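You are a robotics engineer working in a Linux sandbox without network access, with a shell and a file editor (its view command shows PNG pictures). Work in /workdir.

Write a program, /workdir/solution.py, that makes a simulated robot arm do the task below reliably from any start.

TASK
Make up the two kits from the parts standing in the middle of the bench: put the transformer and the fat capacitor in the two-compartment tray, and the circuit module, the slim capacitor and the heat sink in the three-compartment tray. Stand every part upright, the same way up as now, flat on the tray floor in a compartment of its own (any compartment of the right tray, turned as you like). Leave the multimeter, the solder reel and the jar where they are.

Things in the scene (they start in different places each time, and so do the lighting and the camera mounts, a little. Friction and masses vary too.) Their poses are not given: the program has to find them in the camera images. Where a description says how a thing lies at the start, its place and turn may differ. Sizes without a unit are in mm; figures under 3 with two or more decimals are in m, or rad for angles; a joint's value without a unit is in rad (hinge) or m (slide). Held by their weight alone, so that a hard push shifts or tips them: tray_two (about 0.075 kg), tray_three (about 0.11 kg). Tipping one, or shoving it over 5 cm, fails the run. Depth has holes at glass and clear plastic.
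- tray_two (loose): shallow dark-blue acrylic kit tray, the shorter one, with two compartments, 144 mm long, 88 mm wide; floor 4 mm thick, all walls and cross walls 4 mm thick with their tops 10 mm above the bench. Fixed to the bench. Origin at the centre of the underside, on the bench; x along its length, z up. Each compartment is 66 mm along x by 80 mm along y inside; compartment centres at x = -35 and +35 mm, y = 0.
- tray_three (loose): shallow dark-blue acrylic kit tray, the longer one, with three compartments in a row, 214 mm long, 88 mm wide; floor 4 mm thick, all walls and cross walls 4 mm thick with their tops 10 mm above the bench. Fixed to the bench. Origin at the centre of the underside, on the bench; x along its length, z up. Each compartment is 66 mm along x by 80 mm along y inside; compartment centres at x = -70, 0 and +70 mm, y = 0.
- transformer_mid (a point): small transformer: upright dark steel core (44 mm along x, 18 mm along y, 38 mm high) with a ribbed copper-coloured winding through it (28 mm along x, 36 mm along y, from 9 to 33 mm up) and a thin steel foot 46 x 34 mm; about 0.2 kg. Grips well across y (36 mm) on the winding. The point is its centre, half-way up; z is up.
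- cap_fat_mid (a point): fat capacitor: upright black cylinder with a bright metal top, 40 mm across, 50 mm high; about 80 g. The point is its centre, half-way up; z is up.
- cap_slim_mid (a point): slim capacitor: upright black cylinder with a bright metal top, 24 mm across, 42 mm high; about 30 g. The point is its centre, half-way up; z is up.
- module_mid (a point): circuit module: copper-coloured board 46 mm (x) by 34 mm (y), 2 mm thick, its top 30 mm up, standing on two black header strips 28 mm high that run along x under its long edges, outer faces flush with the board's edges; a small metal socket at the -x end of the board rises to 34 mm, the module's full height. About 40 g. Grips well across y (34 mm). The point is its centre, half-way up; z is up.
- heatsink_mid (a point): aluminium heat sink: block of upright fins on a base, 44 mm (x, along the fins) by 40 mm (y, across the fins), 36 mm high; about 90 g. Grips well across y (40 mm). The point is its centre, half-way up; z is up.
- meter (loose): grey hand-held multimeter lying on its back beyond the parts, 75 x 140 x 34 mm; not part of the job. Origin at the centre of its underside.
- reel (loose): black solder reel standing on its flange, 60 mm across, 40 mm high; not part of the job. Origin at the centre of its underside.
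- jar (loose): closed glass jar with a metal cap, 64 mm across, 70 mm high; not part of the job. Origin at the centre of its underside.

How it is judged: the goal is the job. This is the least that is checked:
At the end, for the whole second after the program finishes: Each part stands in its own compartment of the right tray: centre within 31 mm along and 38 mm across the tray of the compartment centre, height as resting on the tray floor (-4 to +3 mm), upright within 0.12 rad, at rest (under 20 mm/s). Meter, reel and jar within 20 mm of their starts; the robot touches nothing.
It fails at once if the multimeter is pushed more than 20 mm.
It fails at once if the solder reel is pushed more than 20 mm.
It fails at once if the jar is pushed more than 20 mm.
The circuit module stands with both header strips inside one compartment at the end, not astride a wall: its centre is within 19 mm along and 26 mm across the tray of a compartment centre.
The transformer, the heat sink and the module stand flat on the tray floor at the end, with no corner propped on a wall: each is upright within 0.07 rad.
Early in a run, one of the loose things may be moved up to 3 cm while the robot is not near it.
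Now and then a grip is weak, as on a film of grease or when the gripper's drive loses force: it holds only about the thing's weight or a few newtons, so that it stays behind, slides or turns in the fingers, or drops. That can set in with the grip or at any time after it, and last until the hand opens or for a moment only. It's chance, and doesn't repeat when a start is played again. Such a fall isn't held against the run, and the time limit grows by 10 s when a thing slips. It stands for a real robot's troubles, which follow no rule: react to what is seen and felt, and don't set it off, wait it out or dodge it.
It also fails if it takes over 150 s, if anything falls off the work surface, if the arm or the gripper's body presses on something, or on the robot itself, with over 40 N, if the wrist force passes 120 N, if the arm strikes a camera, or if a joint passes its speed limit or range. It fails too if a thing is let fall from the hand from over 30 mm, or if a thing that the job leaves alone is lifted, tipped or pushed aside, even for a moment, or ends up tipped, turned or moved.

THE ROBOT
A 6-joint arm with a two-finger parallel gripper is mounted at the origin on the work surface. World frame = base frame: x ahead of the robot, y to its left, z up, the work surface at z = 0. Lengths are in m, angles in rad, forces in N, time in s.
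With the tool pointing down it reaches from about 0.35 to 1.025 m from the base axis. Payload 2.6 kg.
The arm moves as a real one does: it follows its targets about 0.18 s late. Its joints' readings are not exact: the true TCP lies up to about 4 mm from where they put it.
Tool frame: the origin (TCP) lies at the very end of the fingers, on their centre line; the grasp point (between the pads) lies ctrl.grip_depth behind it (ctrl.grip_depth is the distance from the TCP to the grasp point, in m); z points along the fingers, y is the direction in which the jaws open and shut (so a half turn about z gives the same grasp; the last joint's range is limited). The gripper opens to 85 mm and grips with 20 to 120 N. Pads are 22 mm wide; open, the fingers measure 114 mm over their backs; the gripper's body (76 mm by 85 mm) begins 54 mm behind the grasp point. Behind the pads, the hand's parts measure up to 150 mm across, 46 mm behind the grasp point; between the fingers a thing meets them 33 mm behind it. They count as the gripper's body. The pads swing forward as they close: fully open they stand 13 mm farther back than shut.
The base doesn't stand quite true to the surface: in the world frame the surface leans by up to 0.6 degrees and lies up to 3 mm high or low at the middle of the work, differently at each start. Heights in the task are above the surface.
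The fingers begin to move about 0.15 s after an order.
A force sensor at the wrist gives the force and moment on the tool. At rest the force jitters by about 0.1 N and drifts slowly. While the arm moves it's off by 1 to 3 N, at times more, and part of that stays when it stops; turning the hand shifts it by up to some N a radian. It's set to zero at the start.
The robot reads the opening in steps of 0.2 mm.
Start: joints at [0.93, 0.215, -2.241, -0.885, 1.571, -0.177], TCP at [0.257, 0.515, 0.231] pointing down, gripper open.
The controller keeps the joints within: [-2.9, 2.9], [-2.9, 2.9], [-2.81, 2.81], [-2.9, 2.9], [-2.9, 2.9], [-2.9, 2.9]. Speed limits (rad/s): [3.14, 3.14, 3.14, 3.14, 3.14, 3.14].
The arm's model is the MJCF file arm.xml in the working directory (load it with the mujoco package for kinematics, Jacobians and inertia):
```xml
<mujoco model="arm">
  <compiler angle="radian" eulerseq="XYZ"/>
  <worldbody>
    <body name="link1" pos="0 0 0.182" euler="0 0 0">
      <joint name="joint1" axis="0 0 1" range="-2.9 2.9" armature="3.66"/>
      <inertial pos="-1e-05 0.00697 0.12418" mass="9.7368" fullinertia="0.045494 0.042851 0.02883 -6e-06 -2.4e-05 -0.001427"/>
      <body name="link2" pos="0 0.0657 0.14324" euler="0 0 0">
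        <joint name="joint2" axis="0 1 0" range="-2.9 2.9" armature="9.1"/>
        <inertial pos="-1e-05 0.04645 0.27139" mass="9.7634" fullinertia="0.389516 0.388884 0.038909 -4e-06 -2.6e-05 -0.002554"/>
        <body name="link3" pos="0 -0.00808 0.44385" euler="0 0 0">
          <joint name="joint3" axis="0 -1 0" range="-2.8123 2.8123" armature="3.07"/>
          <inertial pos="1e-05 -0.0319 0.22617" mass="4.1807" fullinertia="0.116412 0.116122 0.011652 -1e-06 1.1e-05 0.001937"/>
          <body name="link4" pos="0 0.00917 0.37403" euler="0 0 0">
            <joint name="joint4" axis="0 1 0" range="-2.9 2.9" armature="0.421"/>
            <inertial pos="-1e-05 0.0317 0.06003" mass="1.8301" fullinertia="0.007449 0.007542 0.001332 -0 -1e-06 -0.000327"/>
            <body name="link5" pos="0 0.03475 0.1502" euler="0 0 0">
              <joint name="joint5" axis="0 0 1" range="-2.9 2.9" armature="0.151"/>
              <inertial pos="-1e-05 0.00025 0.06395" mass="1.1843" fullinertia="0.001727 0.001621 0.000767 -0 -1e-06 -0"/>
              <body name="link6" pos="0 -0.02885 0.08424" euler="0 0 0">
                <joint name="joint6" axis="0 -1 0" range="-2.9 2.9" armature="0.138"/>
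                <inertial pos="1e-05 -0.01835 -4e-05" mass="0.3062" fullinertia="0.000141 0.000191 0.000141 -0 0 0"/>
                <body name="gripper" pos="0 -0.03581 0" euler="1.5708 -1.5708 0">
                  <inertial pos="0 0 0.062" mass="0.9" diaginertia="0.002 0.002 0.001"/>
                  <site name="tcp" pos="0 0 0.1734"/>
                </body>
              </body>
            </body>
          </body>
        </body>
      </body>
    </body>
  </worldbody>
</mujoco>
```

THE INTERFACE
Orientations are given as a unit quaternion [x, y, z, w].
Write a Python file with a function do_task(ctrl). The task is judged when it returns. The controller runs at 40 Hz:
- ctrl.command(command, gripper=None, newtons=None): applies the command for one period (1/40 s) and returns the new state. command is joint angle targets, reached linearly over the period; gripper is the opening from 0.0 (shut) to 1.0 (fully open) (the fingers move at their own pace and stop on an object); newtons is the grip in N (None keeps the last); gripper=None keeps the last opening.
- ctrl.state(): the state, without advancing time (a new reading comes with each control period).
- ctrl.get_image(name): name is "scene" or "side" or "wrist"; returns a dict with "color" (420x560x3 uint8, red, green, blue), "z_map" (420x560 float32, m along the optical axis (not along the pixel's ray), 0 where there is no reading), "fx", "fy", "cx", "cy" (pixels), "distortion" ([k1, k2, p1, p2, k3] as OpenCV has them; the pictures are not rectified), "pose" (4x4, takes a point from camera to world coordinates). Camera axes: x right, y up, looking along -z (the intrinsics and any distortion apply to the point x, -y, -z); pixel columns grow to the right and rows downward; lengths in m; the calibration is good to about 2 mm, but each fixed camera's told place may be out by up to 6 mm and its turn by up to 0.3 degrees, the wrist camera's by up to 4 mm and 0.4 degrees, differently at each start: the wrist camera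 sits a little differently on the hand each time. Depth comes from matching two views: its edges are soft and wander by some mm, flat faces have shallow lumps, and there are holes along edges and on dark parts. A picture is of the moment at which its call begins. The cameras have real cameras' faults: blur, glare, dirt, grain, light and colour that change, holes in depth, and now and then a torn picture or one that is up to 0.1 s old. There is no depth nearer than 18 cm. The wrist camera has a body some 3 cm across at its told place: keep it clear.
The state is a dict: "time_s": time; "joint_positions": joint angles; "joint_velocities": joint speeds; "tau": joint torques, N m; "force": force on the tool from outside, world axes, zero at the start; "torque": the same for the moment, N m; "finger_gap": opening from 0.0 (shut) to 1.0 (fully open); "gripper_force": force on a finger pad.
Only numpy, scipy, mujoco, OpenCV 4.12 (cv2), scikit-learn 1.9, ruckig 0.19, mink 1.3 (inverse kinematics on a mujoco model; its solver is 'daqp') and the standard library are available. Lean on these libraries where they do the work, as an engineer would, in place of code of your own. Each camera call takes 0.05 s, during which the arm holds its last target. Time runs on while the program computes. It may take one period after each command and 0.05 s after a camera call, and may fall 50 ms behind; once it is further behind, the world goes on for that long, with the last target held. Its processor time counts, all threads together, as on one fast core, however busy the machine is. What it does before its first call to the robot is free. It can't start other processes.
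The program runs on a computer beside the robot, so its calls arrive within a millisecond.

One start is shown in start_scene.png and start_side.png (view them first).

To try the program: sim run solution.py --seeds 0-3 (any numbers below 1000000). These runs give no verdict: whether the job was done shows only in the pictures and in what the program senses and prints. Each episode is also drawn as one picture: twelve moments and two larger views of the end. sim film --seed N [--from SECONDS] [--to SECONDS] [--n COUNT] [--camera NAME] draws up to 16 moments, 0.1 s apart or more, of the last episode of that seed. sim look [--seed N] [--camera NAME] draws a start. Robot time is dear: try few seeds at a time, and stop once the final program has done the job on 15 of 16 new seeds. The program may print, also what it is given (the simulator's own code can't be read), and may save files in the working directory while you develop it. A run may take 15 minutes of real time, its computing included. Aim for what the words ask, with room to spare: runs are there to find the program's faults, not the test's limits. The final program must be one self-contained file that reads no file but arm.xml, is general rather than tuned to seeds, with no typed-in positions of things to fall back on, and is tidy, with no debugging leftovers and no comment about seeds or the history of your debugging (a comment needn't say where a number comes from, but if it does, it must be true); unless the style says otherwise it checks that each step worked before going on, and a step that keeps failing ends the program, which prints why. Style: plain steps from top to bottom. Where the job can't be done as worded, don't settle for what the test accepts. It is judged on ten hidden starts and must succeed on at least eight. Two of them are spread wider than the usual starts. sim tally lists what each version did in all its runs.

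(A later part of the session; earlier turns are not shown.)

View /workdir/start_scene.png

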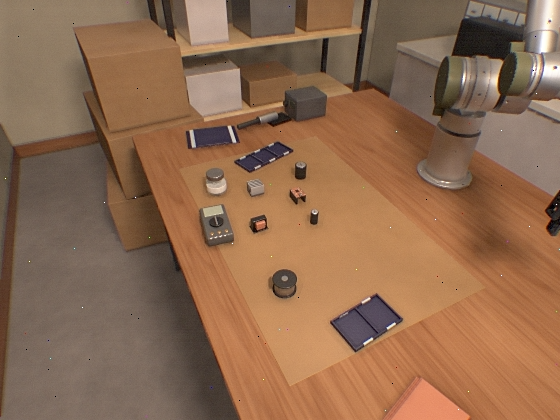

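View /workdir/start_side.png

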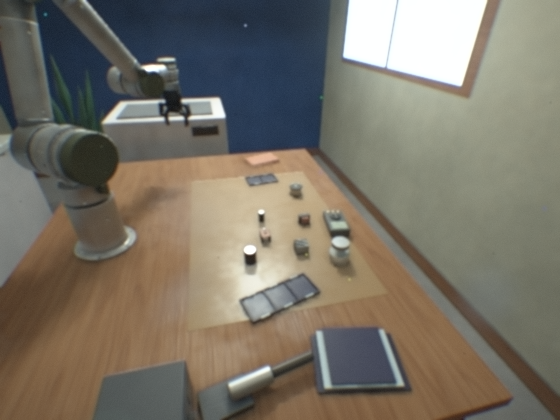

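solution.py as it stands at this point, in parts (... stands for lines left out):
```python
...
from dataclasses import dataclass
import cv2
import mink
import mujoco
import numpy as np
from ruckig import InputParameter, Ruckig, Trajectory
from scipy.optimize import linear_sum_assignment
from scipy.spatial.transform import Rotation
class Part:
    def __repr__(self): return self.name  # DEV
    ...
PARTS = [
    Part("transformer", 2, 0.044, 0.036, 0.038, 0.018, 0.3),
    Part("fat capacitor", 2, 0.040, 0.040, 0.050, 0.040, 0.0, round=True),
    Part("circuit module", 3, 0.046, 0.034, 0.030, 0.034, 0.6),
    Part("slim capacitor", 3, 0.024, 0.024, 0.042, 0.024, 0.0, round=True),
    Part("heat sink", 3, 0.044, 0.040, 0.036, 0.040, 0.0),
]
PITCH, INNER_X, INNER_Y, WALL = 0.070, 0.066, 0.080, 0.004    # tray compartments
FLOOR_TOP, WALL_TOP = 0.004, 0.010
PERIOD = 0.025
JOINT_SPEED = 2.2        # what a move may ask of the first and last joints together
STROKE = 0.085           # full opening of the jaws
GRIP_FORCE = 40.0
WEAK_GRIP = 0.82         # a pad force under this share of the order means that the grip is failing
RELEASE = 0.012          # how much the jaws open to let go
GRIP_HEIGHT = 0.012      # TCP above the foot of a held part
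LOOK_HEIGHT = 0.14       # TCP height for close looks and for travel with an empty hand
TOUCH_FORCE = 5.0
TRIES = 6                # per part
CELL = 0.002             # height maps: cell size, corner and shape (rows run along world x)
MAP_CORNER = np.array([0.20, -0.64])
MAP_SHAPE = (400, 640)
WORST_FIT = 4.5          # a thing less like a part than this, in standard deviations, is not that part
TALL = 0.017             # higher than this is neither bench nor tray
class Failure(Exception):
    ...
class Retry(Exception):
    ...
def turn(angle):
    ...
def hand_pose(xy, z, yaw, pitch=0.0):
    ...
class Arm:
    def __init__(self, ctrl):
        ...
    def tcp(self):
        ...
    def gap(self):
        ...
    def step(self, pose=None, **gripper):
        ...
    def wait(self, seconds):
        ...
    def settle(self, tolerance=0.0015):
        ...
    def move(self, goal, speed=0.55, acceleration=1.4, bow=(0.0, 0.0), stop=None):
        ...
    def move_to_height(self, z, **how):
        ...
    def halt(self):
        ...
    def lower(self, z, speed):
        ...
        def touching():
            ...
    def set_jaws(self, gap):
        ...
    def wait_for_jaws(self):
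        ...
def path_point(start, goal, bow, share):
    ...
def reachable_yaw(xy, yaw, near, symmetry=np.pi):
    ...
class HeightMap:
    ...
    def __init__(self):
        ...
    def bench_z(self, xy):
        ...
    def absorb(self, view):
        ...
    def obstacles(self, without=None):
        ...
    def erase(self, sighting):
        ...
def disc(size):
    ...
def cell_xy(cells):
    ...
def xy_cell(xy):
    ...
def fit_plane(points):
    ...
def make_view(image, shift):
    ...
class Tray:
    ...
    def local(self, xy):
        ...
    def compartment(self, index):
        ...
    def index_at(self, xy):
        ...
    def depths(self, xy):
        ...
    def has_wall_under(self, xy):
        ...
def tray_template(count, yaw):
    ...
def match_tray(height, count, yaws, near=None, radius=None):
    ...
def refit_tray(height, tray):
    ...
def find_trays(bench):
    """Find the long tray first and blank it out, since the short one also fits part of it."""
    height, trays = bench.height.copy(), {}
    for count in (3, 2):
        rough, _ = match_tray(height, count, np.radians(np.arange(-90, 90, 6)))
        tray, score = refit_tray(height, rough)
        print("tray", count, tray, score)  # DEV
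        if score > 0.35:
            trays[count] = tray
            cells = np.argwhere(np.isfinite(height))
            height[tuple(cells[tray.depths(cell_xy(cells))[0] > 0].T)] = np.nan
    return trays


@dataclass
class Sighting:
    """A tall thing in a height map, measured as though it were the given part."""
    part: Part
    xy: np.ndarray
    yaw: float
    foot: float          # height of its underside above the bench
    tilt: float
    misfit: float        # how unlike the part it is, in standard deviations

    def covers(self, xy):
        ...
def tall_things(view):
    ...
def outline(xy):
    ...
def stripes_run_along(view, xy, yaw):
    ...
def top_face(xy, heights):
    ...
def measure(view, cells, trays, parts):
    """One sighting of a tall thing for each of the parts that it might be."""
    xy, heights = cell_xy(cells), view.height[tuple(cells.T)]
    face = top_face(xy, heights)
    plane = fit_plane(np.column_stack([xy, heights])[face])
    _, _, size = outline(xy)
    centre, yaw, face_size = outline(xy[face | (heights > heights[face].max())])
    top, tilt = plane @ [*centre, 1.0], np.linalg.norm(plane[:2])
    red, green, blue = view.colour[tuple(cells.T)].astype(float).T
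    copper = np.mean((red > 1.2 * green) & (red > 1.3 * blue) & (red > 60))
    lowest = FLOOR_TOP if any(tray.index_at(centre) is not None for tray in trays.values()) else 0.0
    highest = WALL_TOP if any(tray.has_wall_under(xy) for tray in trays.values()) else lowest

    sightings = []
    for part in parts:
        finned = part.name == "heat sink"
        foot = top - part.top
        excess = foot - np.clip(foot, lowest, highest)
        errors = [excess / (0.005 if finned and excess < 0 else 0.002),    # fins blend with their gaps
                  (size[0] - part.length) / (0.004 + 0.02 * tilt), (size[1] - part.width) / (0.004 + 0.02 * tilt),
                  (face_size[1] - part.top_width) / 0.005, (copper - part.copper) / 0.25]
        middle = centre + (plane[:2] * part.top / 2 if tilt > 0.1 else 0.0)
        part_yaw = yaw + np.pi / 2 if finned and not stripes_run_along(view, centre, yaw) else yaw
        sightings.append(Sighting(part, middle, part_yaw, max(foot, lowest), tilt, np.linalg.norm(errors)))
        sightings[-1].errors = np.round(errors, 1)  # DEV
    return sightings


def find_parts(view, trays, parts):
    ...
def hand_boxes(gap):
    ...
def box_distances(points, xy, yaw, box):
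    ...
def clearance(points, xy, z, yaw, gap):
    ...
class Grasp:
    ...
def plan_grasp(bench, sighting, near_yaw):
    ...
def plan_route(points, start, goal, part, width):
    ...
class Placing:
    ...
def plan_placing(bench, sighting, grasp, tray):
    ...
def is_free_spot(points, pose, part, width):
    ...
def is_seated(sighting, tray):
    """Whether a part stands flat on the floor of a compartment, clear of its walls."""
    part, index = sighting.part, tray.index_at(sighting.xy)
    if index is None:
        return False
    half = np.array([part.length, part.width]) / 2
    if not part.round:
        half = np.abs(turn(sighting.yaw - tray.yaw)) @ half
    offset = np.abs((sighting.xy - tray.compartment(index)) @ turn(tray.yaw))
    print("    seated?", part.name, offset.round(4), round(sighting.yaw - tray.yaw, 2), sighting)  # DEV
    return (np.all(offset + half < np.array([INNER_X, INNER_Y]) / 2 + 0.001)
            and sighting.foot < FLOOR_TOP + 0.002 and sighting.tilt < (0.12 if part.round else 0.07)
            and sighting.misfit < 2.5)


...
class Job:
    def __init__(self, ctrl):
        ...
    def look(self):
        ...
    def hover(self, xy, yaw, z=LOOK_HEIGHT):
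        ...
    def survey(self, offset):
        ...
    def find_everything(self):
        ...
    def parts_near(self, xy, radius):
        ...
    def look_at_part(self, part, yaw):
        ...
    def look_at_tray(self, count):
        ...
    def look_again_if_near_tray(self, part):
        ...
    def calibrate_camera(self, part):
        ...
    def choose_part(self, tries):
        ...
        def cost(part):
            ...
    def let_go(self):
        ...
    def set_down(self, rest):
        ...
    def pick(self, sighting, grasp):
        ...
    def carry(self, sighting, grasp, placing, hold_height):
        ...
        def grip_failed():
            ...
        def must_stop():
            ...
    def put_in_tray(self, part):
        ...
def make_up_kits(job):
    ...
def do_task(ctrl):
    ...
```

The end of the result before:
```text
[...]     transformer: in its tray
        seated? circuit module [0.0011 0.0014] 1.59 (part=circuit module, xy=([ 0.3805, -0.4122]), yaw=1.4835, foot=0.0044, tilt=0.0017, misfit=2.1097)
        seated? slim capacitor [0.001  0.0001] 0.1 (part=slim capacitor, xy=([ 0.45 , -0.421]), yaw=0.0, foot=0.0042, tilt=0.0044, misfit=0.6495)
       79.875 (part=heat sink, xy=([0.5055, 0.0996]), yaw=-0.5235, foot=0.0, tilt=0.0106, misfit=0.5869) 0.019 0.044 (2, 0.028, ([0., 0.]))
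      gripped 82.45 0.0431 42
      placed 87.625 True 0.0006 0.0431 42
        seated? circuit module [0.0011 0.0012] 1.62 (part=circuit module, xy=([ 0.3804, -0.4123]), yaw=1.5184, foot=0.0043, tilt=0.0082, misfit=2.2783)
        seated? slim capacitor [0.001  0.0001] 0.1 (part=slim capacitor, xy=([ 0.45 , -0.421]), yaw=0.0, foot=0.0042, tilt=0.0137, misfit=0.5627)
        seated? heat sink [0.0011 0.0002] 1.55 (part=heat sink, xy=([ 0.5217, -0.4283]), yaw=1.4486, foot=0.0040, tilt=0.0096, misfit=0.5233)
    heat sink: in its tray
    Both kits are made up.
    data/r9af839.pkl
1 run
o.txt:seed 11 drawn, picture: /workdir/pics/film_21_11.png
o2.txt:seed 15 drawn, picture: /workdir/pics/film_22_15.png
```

```bash
cd /workdir; cat > ev.py <<'E'
import pickle,sys,numpy as np,solution as S,cv2
log,ims=pickle.load(open('data/r9af839.pkl','rb'))
t,_,im=ims[-1]; v=S.make_view(im,np.zeros(2))
tr,_=S.refit_tray(v.height,S.Tray(3,np.array([.451,-.421]),-.1))
for p,s in S.find_parts(v,{3:tr},S.PARTS).items(): print(p,s.errors)
cv2.imwrite('m.png',im['color'][...,::-1])
E
python ev.py
```

View /workdir/m.png

```text
circuit module [ 0.2  0.3  0.6  0.3 -2.1]
slim capacitor [ 0.2 -0.5 -0.5 -0.4  0. ]
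heat sink [0.  0.2 0.5 0.4 0. ]
```

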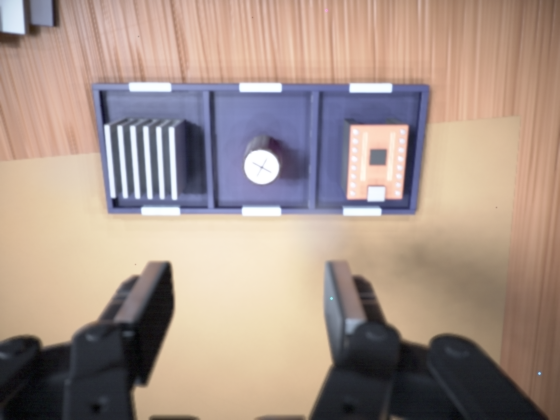

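```bash
cd /workdir; python - <<'E'
s=open('solution.py').read()
def rep(a,b):
    global s
    assert s.count(a)==1,a
    s=s.replace(a,b)
rep("(red > 1.2 * green) & (red > 1.3 * blue)","(red > 1.13 * green) & (red > 1.22 * blue)")
rep("""        errors = [excess / (0.005 if finned and excess < 0 else 0.002),    # fins blend with their gaps
                  (size[0] - part.length) / (0.004 + 0.02 * tilt), (size[1] - part.width) / (0.004 + 0.02 * tilt),
                  (face_size[1] - part.top_width) / 0.005, (copper - part.copper) / 0.25]
""","""        errors = [excess / (0.005 if finned and excess < 0 else 0.002),    # fins blend with their gaps
                  *(size - [part.length, part.width]) / (0.004 + 0.02 * tilt),
                  (face_size[1] - part.top_width) / 0.005]
        shape_misfit = np.linalg.norm(errors)
        misfit = np.hypot(shape_misfit, (copper - part.copper) / 0.3)
""")
rep("tilt, np.linalg.norm(errors)))","tilt, shape_misfit, misfit))")
rep("    misfit: float        # how unlike the part it is, in standard deviations\n","    shape_misfit: float  # how unlike the part's its shape is, in standard deviations\n    misfit: float        # the same for shape and colour together\n")
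rep("sighting.misfit < 2.5","sighting.shape_misfit < 2.5")
open('src_dev.py','w').write(s)
open('solution.py','w').write(''.join(l for l in s.splitlines(True) if '# DEV' not in l))
E
cat solution.py; awk 'length>120' solution.py
```

```text
"""Make up two kits: stand five parts in the compartments of their two trays.

Everything is found in height maps made from the wrist camera's depth.
A hand pose is the array (x, y, z, yaw, pitch); at pitch 0 the fingers point down.
"""
from dataclasses import dataclass

import cv2
import mink
import mujoco
import numpy as np
from ruckig import InputParameter, Ruckig, Trajectory
from scipy.optimize import linear_sum_assignment
from scipy.spatial.transform import Rotation


@dataclass(frozen=True)
class Part:
    name: str
    tray: int            # number of compartments of the tray it belongs in
    length: float        # outline from above, along the part's x
    width: float         # ... and along its y, where it is gripped
    top: float           # height of its main top face
    top_width: float     # width of that face
    copper: float        # share of the outline that is copper-coloured
    round: bool = False


PARTS = [
    Part("transformer", 2, 0.044, 0.036, 0.038, 0.018, 0.3),
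    Part("fat capacitor", 2, 0.040, 0.040, 0.050, 0.040, 0.0, round=True),
    Part("circuit module", 3, 0.046, 0.034, 0.030, 0.034, 0.6),
    Part("slim capacitor", 3, 0.024, 0.024, 0.042, 0.024, 0.0, round=True),
    Part("heat sink", 3, 0.044, 0.040, 0.036, 0.040, 0.0),
]
PITCH, INNER_X, INNER_Y, WALL = 0.070, 0.066, 0.080, 0.004    # tray compartments
FLOOR_TOP, WALL_TOP = 0.004, 0.010

PERIOD = 0.025
JOINT_SPEED = 2.2        # what a move may ask of the first and last joints together
STROKE = 0.085           # full opening of the jaws
GRIP_FORCE = 40.0
WEAK_GRIP = 0.82         # a pad force under this share of the order means that the grip is failing
RELEASE = 0.012          # how much the jaws open to let go
GRIP_HEIGHT = 0.012      # TCP above the foot of a held part
LOOK_HEIGHT = 0.14       # TCP height for close looks and for travel with an empty hand
TOUCH_FORCE = 5.0
TRIES = 6                # per part

CELL = 0.002             # height maps: cell size, corner and shape (rows run along world x)
MAP_CORNER = np.array([0.20, -0.64])
MAP_SHAPE = (400, 640)
WORST_FIT = 4.5          # a thing less like a part than this, in standard deviations, is not that part
TALL = 0.017             # higher than this is neither bench nor tray


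class Failure(Exception):
    """The job cannot go on."""


class Retry(Exception):
    """This try at a part went wrong; the hand is empty."""


def turn(angle):
    c, s = np.cos(angle), np.sin(angle)
    return np.array([[c, -s], [s, c]])


def hand_pose(xy, z, yaw, pitch=0.0):
    return np.array([xy[0], xy[1], z, yaw, pitch])


# ---------------------------------------------------------------- the arm

class Arm:
    def __init__(self, ctrl):
        self.ctrl = ctrl
        self.model = mink.Configuration(mujoco.MjModel.from_xml_path("arm.xml"))
        self.task = mink.FrameTask("tcp", "site", position_cost=1.0, orientation_cost=1.0)
        self.state = ctrl.state()
        self.joints = np.array(self.state["joint_positions"])
        tcp = self.tcp()
        self.pose = hand_pose(tcp[:2, 3], tcp[2, 3], np.arctan2(tcp[1, 0], tcp[0, 0]))

    def tcp(self):
        """The tool frame according to the joint readings."""
        self.model.update(np.array(self.state["joint_positions"]))
        return self.model.get_transform_frame_to_world("tcp", "site").as_matrix()

    def gap(self):
        return self.state["finger_gap"] * STROKE

    def step(self, pose=None, **gripper):
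        """Run one control period towards the pose, or holding the last one."""
        if pose is not None:
            rotation = Rotation.from_euler("ZXY", [pose[3], np.pi, pose[4]]).as_matrix()
            self.task.set_target(mink.SE3.from_rotation_and_translation(
                mink.SO3.from_matrix(rotation), pose[:3]))
            self.model.update(self.joints)
            for _ in range(2):
                self.model.integrate_inplace(
                    mink.solve_ik(self.model, [self.task], 1.0, "daqp", damping=1e-5), 1.0)
            self.joints, self.pose = self.model.q.copy(), np.array(pose)
        self.state = self.ctrl.command(self.joints, **gripper)

    def wait(self, seconds):
        for _ in range(round(seconds / PERIOD)):
            self.step()

    def settle(self, tolerance=0.0015):
        """Wait for the lagging arm to arrive."""
        for _ in range(60):
            self.step()
            if (np.linalg.norm(self.tcp()[:3, 3] - self.pose[:3]) < tolerance
                    and np.abs(self.state["joint_positions"] - self.joints).max() < 5 * tolerance):
                return

    def move(self, goal, speed=0.55, acceleration=1.4, bow=(0.0, 0.0), stop=None):
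        """Move in a line, bowed sideways if asked. False if stop() ended the move early."""
        start = self.pose
        travel = np.linalg.norm(goal[:3] - start[:3]) + 2 * np.linalg.norm(bow)
        turning = abs(goal[3] - start[3]) + 1.6 * abs(goal[4] - start[4])
        length = max(travel, speed * (turning + travel / 0.35) / JOINT_SPEED, 1e-6)
        limits, timing = InputParameter(1), Trajectory(1)
        limits.target_position = [length]
        limits.max_velocity, limits.max_acceleration = [speed], [acceleration]
        limits.max_jerk = [8 * acceleration]
        Ruckig(1).calculate(limits, timing)
        for t in np.arange(PERIOD, timing.duration + PERIOD, PERIOD):
            share = timing.at_time(min(t, timing.duration))[0][0] / length
            self.step(path_point(start, goal, bow, share))
            if stop is not None and stop():
                return False
        return True

    def move_to_height(self, z, **how):
        goal = self.pose.copy()
        goal[2] = z
        return self.move(goal, **how)

    def halt(self):
        """Take the target back to where the hand really is."""
        self.step(np.concatenate([self.tcp()[:3, 3], self.pose[3:]]))

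    def lower(self, z, speed):
        """Go down to z, but stop on touching something. True if it touched."""
        before = self.state["force"][2]

        def touching():
            return self.state["force"][2] - before > TOUCH_FORCE

        touched = not self.move_to_height(z, speed=speed, acceleration=0.6, stop=touching)
        for _ in range(16):
            if touched or self.tcp()[2, 3] - z < 0.0007:
                break
            self.step()
            touched = touching()
        if touched:
            self.halt()
        return touched

    def set_jaws(self, gap):
        self.step(gripper=min(gap / STROKE, 1.0), newtons=GRIP_FORCE)

    def wait_for_jaws(self):
        self.wait(0.25)
        for _ in range(20):
            before = self.gap()
            self.wait(0.075)
            if abs(self.gap() - before) < 0.0005:
                return


def path_point(start, goal, bow, share):
    pose = start + share * (goal - start)
    pose[:2] += 4 * share * (1 - share) * np.asarray(bow)
    return pose


def reachable_yaw(xy, yaw, near, symmetry=np.pi):
    """Of the yaws equivalent to this one that the last joint allows, the nearest to `near`."""
    options = yaw + symmetry * np.arange(-8, 9)
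    options = options[np.abs(options - np.arctan2(xy[1], xy[0]) + 0.15) < 2.4]
    return options[np.argmin(np.abs(options - near))]


# ---------------------------------------------------------------- seeing

class HeightMap:
    """Height above the bench (NaN where unseen) and colour, as seen from above."""

    def __init__(self):
        self.height = np.full(MAP_SHAPE, np.nan, np.float32)
        self.colour = np.zeros(MAP_SHAPE + (3,), np.uint8)
        self.plane = np.zeros(3)

    def bench_z(self, xy):
        return self.plane @ [xy[0], xy[1], 1.0]

    def absorb(self, view):
        """Take over all that a newer view covers, its small holes included."""
        seen = np.isfinite(view.height).astype(np.uint8)
        covered = cv2.morphologyEx(seen, cv2.MORPH_CLOSE, np.ones((9, 9), np.uint8))
        covered = cv2.erode(covered, np.ones((5, 5), np.uint8)) > 0
        self.height[covered], self.colour[covered] = view.height[covered], view.colour[covered]
        self.plane = view.plane

    def obstacles(self, without=None):
        """Points (x, y, height) of all that stands on the bench, but for one sighted part."""
        height = np.nan_to_num(self.height)
        height = cv2.medianBlur(height, 3)
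        jar = cv2.dilate(np.where(height > 0.062, height, 0), disc(5))    # its glass gives no depth
        height = np.maximum(height, jar)
        cells = np.argwhere(height > 0.007)
        points = np.column_stack([cell_xy(cells), height[tuple(cells.T)]])
        return points if without is None else points[~without.covers(points[:, :2])]

    def erase(self, sighting):
        cells = np.argwhere(self.height > 0.002)
        self.height[tuple(cells[sighting.covers(cell_xy(cells))].T)] = 0.0


def disc(size):
    return cv2.getStructuringElement(cv2.MORPH_ELLIPSE, (size, size))


def cell_xy(cells):
    return MAP_CORNER + (np.asarray(cells) + 0.5) * CELL


def xy_cell(xy):
    return np.floor((xy - MAP_CORNER) / CELL).astype(int)


def fit_plane(points):
    return np.linalg.lstsq(np.column_stack([points[:, :2], np.ones(len(points))]),
                           points[:, 2], rcond=None)[0]


def make_view(image, shift):
    """Turn a wrist picture into a height map; None if it has too little depth.

    `shift` corrects the camera's told place."""
    depth = cv2.medianBlur(image["z_map"], 3)
    around = np.ones((3, 3), np.uint8)
    nearest, farthest = cv2.erode(np.where(depth > 0, depth, np.float32(9.0)), around), cv2.dilate(depth, around)
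    smeared = (depth - nearest > 0.003) & (farthest - depth > 0.003)    # half-way down a soft edge
    rows, cols = np.nonzero((depth > 0) & ~smeared)
    if len(rows) < 30000:
        return None
    z = depth[rows, cols]
    lens = np.array([[image["fx"], 0, image["cx"]], [0, image["fy"], image["cy"]], [0, 0, 1]])
    ideal = cv2.undistortPoints(np.column_stack([cols, rows]).astype(np.float32), lens, image["distortion"])
    rays = np.column_stack([ideal[:, 0, 0], -ideal[:, 0, 1], -np.ones(len(z))])
    points = (rays * z[:, None]) @ image["pose"][:3, :3].T + image["pose"][:3, 3]
    points[:, :2] += shift
    cells = xy_cell(points[:, :2])
    keep = np.all((cells >= 0) & (cells < MAP_SHAPE), axis=1) & (np.abs(points[:, 2] - 0.04) < 0.07)
    points, cells, colours = points[keep], cells[keep], image["color"][rows[keep], cols[keep]]

    view = HeightMap()
    sample = points[::40]
    view.plane[2] = np.percentile(sample[:, 2], 30)
    for above in (0.006, 0.003, 0.002, 0.0015, 0.0015):
        error = sample[:, 2] - sample[:, :2] @ view.plane[:2] - view.plane[2]
        view.plane = fit_plane(sample[(error < above) & (error > -2 * above)])
    heights = (points[:, 2] - points[:, :2] @ view.plane[:2] - view.plane[2]).astype(np.float32)
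    flat = np.ravel_multi_index(cells.T, MAP_SHAPE)
    highest = np.full(view.height.size, -1.0, np.float32)
    np.maximum.at(highest, flat, heights)
    on_top = heights == highest[flat]
    view.height.ravel()[flat[on_top]] = heights[on_top]
    view.colour.reshape(-1, 3)[flat[on_top]] = colours[on_top]
    return view


@dataclass
class Tray:
    count: int
    xy: np.ndarray
    yaw: float
    plane: np.ndarray = None    # of the bench round it, from the last close look

    def local(self, xy):
        return (xy - self.xy) @ turn(self.yaw)

    def compartment(self, index):
        return self.xy + turn(self.yaw) @ [PITCH * (index - (self.count - 1) / 2), 0.0]

    def index_at(self, xy):
        """The compartment that a point lies over, or None."""
        x, y = self.local(xy)
        index = round(x / PITCH + (self.count - 1) / 2)
        return index if 0 <= index < self.count and abs(y) < INNER_Y / 2 + WALL else None

    def depths(self, xy):
        """How far points lie inside the tray's outline, and inside the nearest compartment."""
        x, y = np.moveaxis(self.local(xy), -1, 0)
        along = (x + self.count * PITCH / 2) % PITCH - PITCH / 2
        return (np.minimum((self.count * PITCH + WALL) / 2 - np.abs(x), INNER_Y / 2 + WALL - np.abs(y)),
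                np.minimum(INNER_X / 2 - np.abs(along), INNER_Y / 2 - np.abs(y)))

    def has_wall_under(self, xy):
        in_tray, in_compartment = self.depths(xy)
        return np.sum((in_tray > 0) & (in_compartment < 0)) > 3


def tray_template(count, yaw):
    """Weights of the cells where bench, floor and wall are expected, as three channels."""
    half = np.array([count * PITCH + WALL, INNER_Y + 2 * WALL]) / 2
    reach = np.ceil((np.abs(turn(yaw)) @ (half + 0.010)) / CELL).astype(int)
    grid = np.moveaxis(np.mgrid[-reach[0]:reach[0] + 1, -reach[1]:reach[1] + 1], 0, -1) * CELL
    in_tray, in_compartment = Tray(count, np.zeros(2), yaw).depths(grid)
    inside = np.clip(0.5 + in_tray / CELL, 0, 1)
    floor = inside * np.clip(0.5 + in_compartment / CELL, 0, 1)
    bench = (1 - inside) * (in_tray > -0.010)
    return np.dstack([bench, 0.5 * floor, 3 * (inside - floor)]).astype(np.float32), reach


def match_tray(height, count, yaws, near=None, radius=None):
    """Best fit of a tray to a height map, and its score (1 for a perfect and complete view)."""
    levels = np.float32([0.0, FLOOR_TOP, WALL_TOP - 0.001])
    agreement = 2 * np.exp(-0.5 * ((height[..., None] - levels) / np.float32(0.0025)) ** 2) - 1
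    agreement = np.nan_to_num(agreement)
    best, best_score = None, -np.inf
    for yaw in yaws:
        template, reach = tray_template(count, yaw)
        low, high = np.zeros(2, int), np.array(MAP_SHAPE)
        if near is not None:
            span = reach + round(radius / CELL)
            low, high = np.maximum(xy_cell(near) - span, 0), xy_cell(near) + span + 1
        scores = cv2.matchTemplate(agreement[low[0]:high[0], low[1]:high[1]], template, cv2.TM_CCORR)
        if scores.max() / template.sum() > best_score:
            best_score = scores.max() / template.sum()
            best = Tray(count, cell_xy(low + reach + np.unravel_index(scores.argmax(), scores.shape)), yaw)
    return best, best_score


def refit_tray(height, tray):
    """Fit a tray again near where it was; parts standing in it count neither way."""
    height = np.where(height > TALL, np.float32(np.nan), height)
    tray, _ = match_tray(height, tray.count, tray.yaw + np.radians(np.arange(-15, 16, 3)), tray.xy, 0.040)
    return match_tray(height, tray.count, tray.yaw + np.radians(np.arange(-2, 2.1, 0.5)), tray.xy, 0.006)


def find_trays(bench):
    """Find the long tray first and blank it out, since the short one also fits part of it."""
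    height, trays = bench.height.copy(), {}
    for count in (3, 2):
        rough, _ = match_tray(height, count, np.radians(np.arange(-90, 90, 6)))
        tray, score = refit_tray(height, rough)
        if score > 0.35:
            trays[count] = tray
            cells = np.argwhere(np.isfinite(height))
            height[tuple(cells[tray.depths(cell_xy(cells))[0] > 0].T)] = np.nan
< truncated lines 357-499 >
...aw)
        if score > best_score:
            best, best_score = Grasp(yaw, width, width + 2 * play, spare - play), score
    return best


def plan_route(points, start, goal, part, width):
    """The lowest of a few bowed paths that clears everything: (lift of the part's foot, bow).

    A part that slips from a low path falls only a little way and lands on its feet."""
    across = turn(np.pi / 2) @ (goal[:2] - start[:2])
    across /= np.linalg.norm(across) + 1e-9
    points = points[points[:, 2] > TALL][::3]
    boxes = hand_boxes(width) + [(part.length / 2, width / 2, -GRIP_HEIGHT)]
    shares = np.linspace(0, 1, 3 + int(np.linalg.norm(goal[:2] - start[:2]) / 0.025))
    routes = []
    for side in (0.0, 0.04, -0.04, 0.08, -0.08, 0.13, -0.13):
        highest = WALL_TOP
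        for share in shares:
            pose = path_point(start, goal, side * across, share)
            if not 0.36 < np.linalg.norm(pose[:2]) < 0.95 and side != 0.0:
                highest = np.inf
            close = points[np.abs(points[:, :2] - pose[:2]).max(axis=1) < 0.11]
            to_end = min(np.linalg.norm(pose[:2] - start[:2]), np.linalg.norm(pose[:2] - goal[:2]))
            margin = min(0.005 + 0.25 * to_end, 0.025)
            for box in boxes:
                under = close[box_distances(close, pose[:2], pose[3], box) < margin, 2]
                highest = max(highest, under.max(initial=0.0) - box[2] - GRIP_HEIGHT)
        routes.append((highest + 0.1 * abs(side), highest + 0.018, side))
    _, lift, side = min(routes)
    return lift, side * across


@dataclass
class Placing:
    index: int
    pose: np.ndarray     # of the hand, with the bench's height as z
    lift: float
    bow: np.ndarray
    cost: float


def plan_placing(bench, sighting, grasp, tray):
    """Choose a free compartment, the hand's turn over it and the route there."""
    part, points = sighting.part, bench.obstacles(without=sighting)
    tall = points[points[:, 2] > TALL]
    start = hand_pose(sighting.xy, 0.0, grasp.yaw)
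    options = []
    for index in range(tray.count):
        xy = tray.compartment(index)
        inside = box_distances(tall, xy, tray.yaw, (INNER_X / 2, INNER_Y / 2)) < -0.004
        if inside.sum() > 15:
            continue
        for quarter in (0, 1):
            yaw = reachable_yaw(xy, tray.yaw + quarter * np.pi / 2, grasp.yaw)
            room = clearance(tall, xy, FLOOR_TOP + GRIP_HEIGHT, yaw, grasp.width + RELEASE)
            if room > 0.002:
                goal = hand_pose(xy, tray.plane @ [*xy, 1.0], yaw)
                lift, bow = plan_route(points, start, goal, part, grasp.width)
                cost = (lift + 0.1 * np.linalg.norm(bow) + 4 * max(0.012 - room, 0.0)
                        + 0.003 * abs(yaw - grasp.yaw) + 0.01 * quarter)
                options.append(Placing(index, goal, lift, bow, cost))
    return min(options, key=lambda placing: placing.cost, default=None)


def is_free_spot(points, pose, part, width):
    """Whether a held part can be stood on the bare bench under the hand, and let go."""
    points = points[np.abs(points[:, :2] - pose[:2]).max(axis=1) < 0.10]
    return (box_distances(points, pose[:2], pose[3], (part.length / 2, width / 2)).min(initial=1.0) > 0.005
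            and clearance(points, pose[:2], GRIP_HEIGHT, pose[3], width + RELEASE) > 0.005)


def is_seated(sighting, tray):
    """Whether a part stands flat on the floor of a compartment, clear of its walls."""
    part, index = sighting.part, tray.index_at(sighting.xy)
    if index is None:
        return False
    half = np.array([part.length, part.width]) / 2
    if not part.round:
        half = np.abs(turn(sighting.yaw - tray.yaw)) @ half
    offset = np.abs((sighting.xy - tray.compartment(index)) @ turn(tray.yaw))
    return (np.all(offset + half < np.array([INNER_X, INNER_Y]) / 2 + 0.001)
            and sighting.foot < FLOOR_TOP + 0.002 and sighting.tilt < (0.12 if part.round else 0.07)
            and sighting.shape_misfit < 2.5)


# ---------------------------------------------------------------- the steps

class Job:
    def __init__(self, ctrl):
        self.arm = Arm(ctrl)
        self.bench = HeightMap()
        self.trays = {}
        self.sightings = {}
        self.camera_shift = np.zeros(2)    # true less told place of the camera, in the hand's plan view
        self.seated = set()
        self.last_tray_seen = None

    def look(self):
        self.arm.settle(0.002)
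        self.arm.wait(0.15)
        for _ in range(3):
            view = make_view(self.arm.ctrl.get_image("wrist"), turn(self.arm.pose[3]) @ self.camera_shift)
            if view is not None:
                self.bench.absorb(view)
                return view
        raise Failure("the wrist camera gives no depth")

    def hover(self, xy, yaw, z=LOOK_HEIGHT):
        if self.arm.pose[2] < LOOK_HEIGHT - 0.02:
            self.arm.move_to_height(LOOK_HEIGHT, speed=0.3, acceleration=0.9)
        self.arm.move(hand_pose(xy, z, yaw))

    def survey(self, offset):
        """Sweep the bench from high up, with the camera looking nearly straight down."""
        self.hover(self.arm.pose[:2], self.arm.pose[3], max(self.arm.pose[2], LOOK_HEIGHT))
        self.arm.set_jaws(STROKE)
        for y in np.copysign(1.0, self.arm.pose[1]) * np.array([0.39, 0.13, -0.13, -0.39]):
            self.arm.move(hand_pose((0.60 + offset / 2, y - 0.05 + offset), 0.36, np.pi / 2, 0.2))
            self.look()

    def find_everything(self):
        for offset in (0.0, -0.06):
            self.survey(offset)
            if len(self.trays) < 2:
                self.trays = find_trays(self.bench)
            self.sightings = find_parts(self.bench, self.trays, PARTS)
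            missing = ([f"{count}-compartment tray" for count in (2, 3) if count not in self.trays]
                       + [part.name for part in PARTS if part not in self.sightings])
            if not missing:
                return
        raise Failure("not found, or not standing upright: " + ", ".join(missing))

    def parts_near(self, xy, radius):
        return [part for part in PARTS if np.linalg.norm(self.sightings[part].xy - xy) < radius]

    def look_at_part(self, part, yaw):
        """Measure a part from straight above, following it if it is not where it was."""
        for attempt in range(4):
            xy = self.sightings[part].xy
            self.hover(xy, reachable_yaw(xy, yaw, yaw))
            sighting = find_parts(self.look(), self.trays, self.parts_near(xy, 0.2)).get(part)
            if sighting is not None:
                self.sightings[part] = sighting
                if np.linalg.norm(sighting.xy - xy) < 0.02:
                    return sighting
            elif attempt == 1:
                self.find_everything()
        raise Failure(f"the {part.name} cannot be made out from above; it may have fallen over")

    def look_at_tray(self, count):
        """Measure a tray, and the parts in it, with its length across the picture."""
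        for _ in range(3):
            tray = self.trays[count]
            yaw = reachable_yaw(tray.xy, tray.yaw + np.pi / 2, self.arm.pose[3])
            self.hover(tray.xy - turn(yaw) @ [0.015, 0.0], yaw)
            view = self.look()
            fitted, score = refit_tray(view.height, tray)
            if score > 0.3:
                break
        else:
            raise Failure(f"cannot get a good look at the {count}-compartment tray")
        fitted.plane = view.plane
        self.trays[count], self.last_tray_seen = fitted, count
        self.seated = {part for part in self.seated if part.tray != count}
        for part, sighting in find_parts(view, self.trays, self.parts_near(fitted.xy, 0.17)).items():
            if fitted.index_at(sighting.xy) is not None:
                self.sightings[part] = sighting
                if part.tray == count and is_seated(sighting, fitted):
                    self.seated.add(part)

    def look_again_if_near_tray(self, part):
        """A part that fell at a tray may have landed in it, shifted it or upset what it holds."""
        for count, tray in list(self.trays.items()):
            if tray.depths(self.sightings[part].xy)[0] > -0.025:
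                self.look_at_tray(count)

    def calibrate_camera(self, part):
        """Seen with the hand turned opposite ways, a part seems to move by twice the camera's offset."""
        xy = self.sightings[part].xy
        yaws = np.arctan2(xy[1], xy[0]) + np.array([np.pi / 2, -np.pi / 2])
        for _ in range(2):
            first, second = [self.look_at_part(part, yaw).xy for yaw in yaws]
            shift = (second - first) @ turn(yaws[0]) / 2
            if np.linalg.norm(shift) < 0.009:
                self.camera_shift = shift
                return
        raise Failure("the wrist camera's views of one part do not agree")

    def choose_part(self, tries):
        """The part with most room round it, the lowest route and the shortest way for the hand."""
        def cost(part):
            sighting = self.sightings[part]
            grasp = plan_grasp(self.bench, sighting, self.arm.pose[3])
            tray = self.trays[part.tray]
            lift, _ = plan_route(self.bench.obstacles(without=sighting), hand_pose(sighting.xy, 0.0, grasp.yaw),
                                 hand_pose(tray.xy, 0.0, grasp.yaw), part, grasp.width)
            return (10 * max(0.010 - grasp.room, 0.0) + 0.5 * lift + 0.02 * (part.tray != self.last_tray_seen)
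                    + 0.02 * np.linalg.norm(sighting.xy - tray.xy) + 0.05 * max(tries[part] - 2, 0))
        return min((part for part in PARTS if part not in self.seated), key=cost)

    def let_go(self):
        self.arm.set_jaws(self.arm.gap() + RELEASE)
        self.arm.wait_for_jaws()
        self.arm.move_to_height(self.arm.pose[2] + 0.035, speed=0.12, acceleration=0.6)

    def set_down(self, rest):
        """Lower a held part until it touches or the TCP is just past the height `rest`; let go."""
        if self.arm.pose[2] > rest + 0.012 and self.arm.lower(rest + 0.010, speed=0.07):
            self.arm.move_to_height(self.arm.pose[2] + 0.002)    # feel for it again, slowly
            self.arm.wait(0.3)
        touched = self.arm.lower(rest - 0.002, speed=0.02)
        self.let_go()

    def pick(self, sighting, grasp):
        """Close the jaws on a part. Returns the height of the TCP above the part's underside."""
        arm, foot_z = self.arm, self.bench.bench_z(sighting.xy) + sighting.foot
        arm.set_jaws(grasp.opening)
        if abs(grasp.yaw - arm.pose[3]) > 0.3:
            self.hover(sighting.xy, grasp.yaw)
        arm.move(hand_pose(sighting.xy, foot_z + sighting.part.top + 0.022, grasp.yaw), speed=0.3, acceleration=0.8)
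        arm.settle()
        if arm.lower(foot_z + GRIP_HEIGHT, speed=0.07 if grasp.room > 0.009 else 0.035):
            raise Retry("the fingers met something on the way down")
        arm.set_jaws(0.0)
        arm.wait_for_jaws()
        if abs(arm.gap() - grasp.width) > 0.005 + sighting.tilt * sighting.part.top:
            self.let_go()
            raise Retry("the jaws did not close to the part's width")
        if arm.state["gripper_force"] < WEAK_GRIP * GRIP_FORCE:
            self.let_go()
            raise Retry("the grip is weak")
        self.bench.erase(sighting)
        return arm.tcp()[2, 3] - foot_z

    def carry(self, sighting, grasp, placing, hold_height):
        """Take a held part over its compartment. If the grip fails, stand it on the first free spot."""
        arm, part, points = self.arm, sighting.part, self.bench.obstacles()
        start_z, weakened = arm.pose[2], False

        def grip_failed():
            nonlocal weakened
            weakened = weakened or arm.state["gripper_force"] < WEAK_GRIP * GRIP_FORCE
            return weakened

        def must_stop():
            if not grip_failed():
                return False
            escaping = arm.gap() < grasp.width - 0.006
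            over_tray = any(tray.depths(arm.pose[:2])[0] > 0 for tray in self.trays.values())
            return escaping or (not over_tray and is_free_spot(points, arm.pose, part, grasp.width))

        goal = placing.pose + [0.0, 0.0, hold_height + placing.lift, 0.0, 0.0]
        arm.move_to_height(self.bench.bench_z(sighting.xy) + hold_height + placing.lift,
                           speed=0.12, acceleration=0.6, stop=grip_failed)
        arm.settle(0.003)
        arrived, rest = False, start_z
        if not grip_failed():
            arrived = arm.move(goal, speed=0.22, acceleration=0.6, bow=placing.bow, stop=must_stop)
            rest = self.bench.bench_z(arm.pose[:2]) + hold_height
            sighting.xy = arm.tcp()[:2, 3]
            arm.settle(0.0015 if arrived else 0.004)

        if arm.gap() < grasp.width - 0.006:
            arm.wait_for_jaws()
        if arm.gap() < 0.003:
            arm.move_to_height(LOOK_HEIGHT, speed=0.2, acceleration=0.8)
            arm.set_jaws(grasp.opening)
            raise Retry("it slipped out of the fingers")
        sighting.xy = arm.pose[:2]
        if not arrived:
            self.set_down(rest)
            raise Retry("the grip weakened, so it was set down")

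    def put_in_tray(self, part):
        """One try at a part: look at the tray and the part, pick, carry, set down and look again."""
        if self.last_tray_seen != part.tray:
            self.look_at_tray(part.tray)
        grasp = plan_grasp(self.bench, self.sightings[part], self.arm.pose[3])
        sighting = self.look_at_part(part, grasp.yaw)
        tray = self.trays[part.tray]
        if is_seated(sighting, tray):
            self.seated.add(part)
            return

        grasp = plan_grasp(self.bench, sighting, self.arm.pose[3])
        if grasp.room < 0.0:
            raise Retry("no room for the fingers")
        placing = plan_placing(self.bench, sighting, grasp, tray)
        if placing is None:
            raise Retry("no compartment is free and within reach of the fingers")

        hold_height = self.pick(sighting, grasp)
        self.carry(sighting, grasp, placing, hold_height)
        self.set_down(placing.pose[2] + FLOOR_TOP + hold_height)
        self.look_at_tray(part.tray)


def make_up_kits(job):
    job.find_everything()
    job.calibrate_camera(PARTS[1])

    tries = {part: 0 for part in PARTS}
    while len(job.seated) < len(PARTS):
        part = job.choose_part(tries)
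        if tries[part] == TRIES:
            raise Failure(f"the {part.name} is not in its tray after {TRIES} tries")
        tries[part] += 1
        try:
            job.put_in_tray(part)
        except Retry as reason:
            print(f"{part.name}: {reason}")
            job.look_again_if_near_tray(part)
        if part in job.seated:
            print(f"{part.name}: in its tray")


def do_task(ctrl):
    try:
        make_up_kits(Job(ctrl))
        print("Both kits are made up.")
    except Failure as reason:
        print(f"Stopped: {reason}")
```

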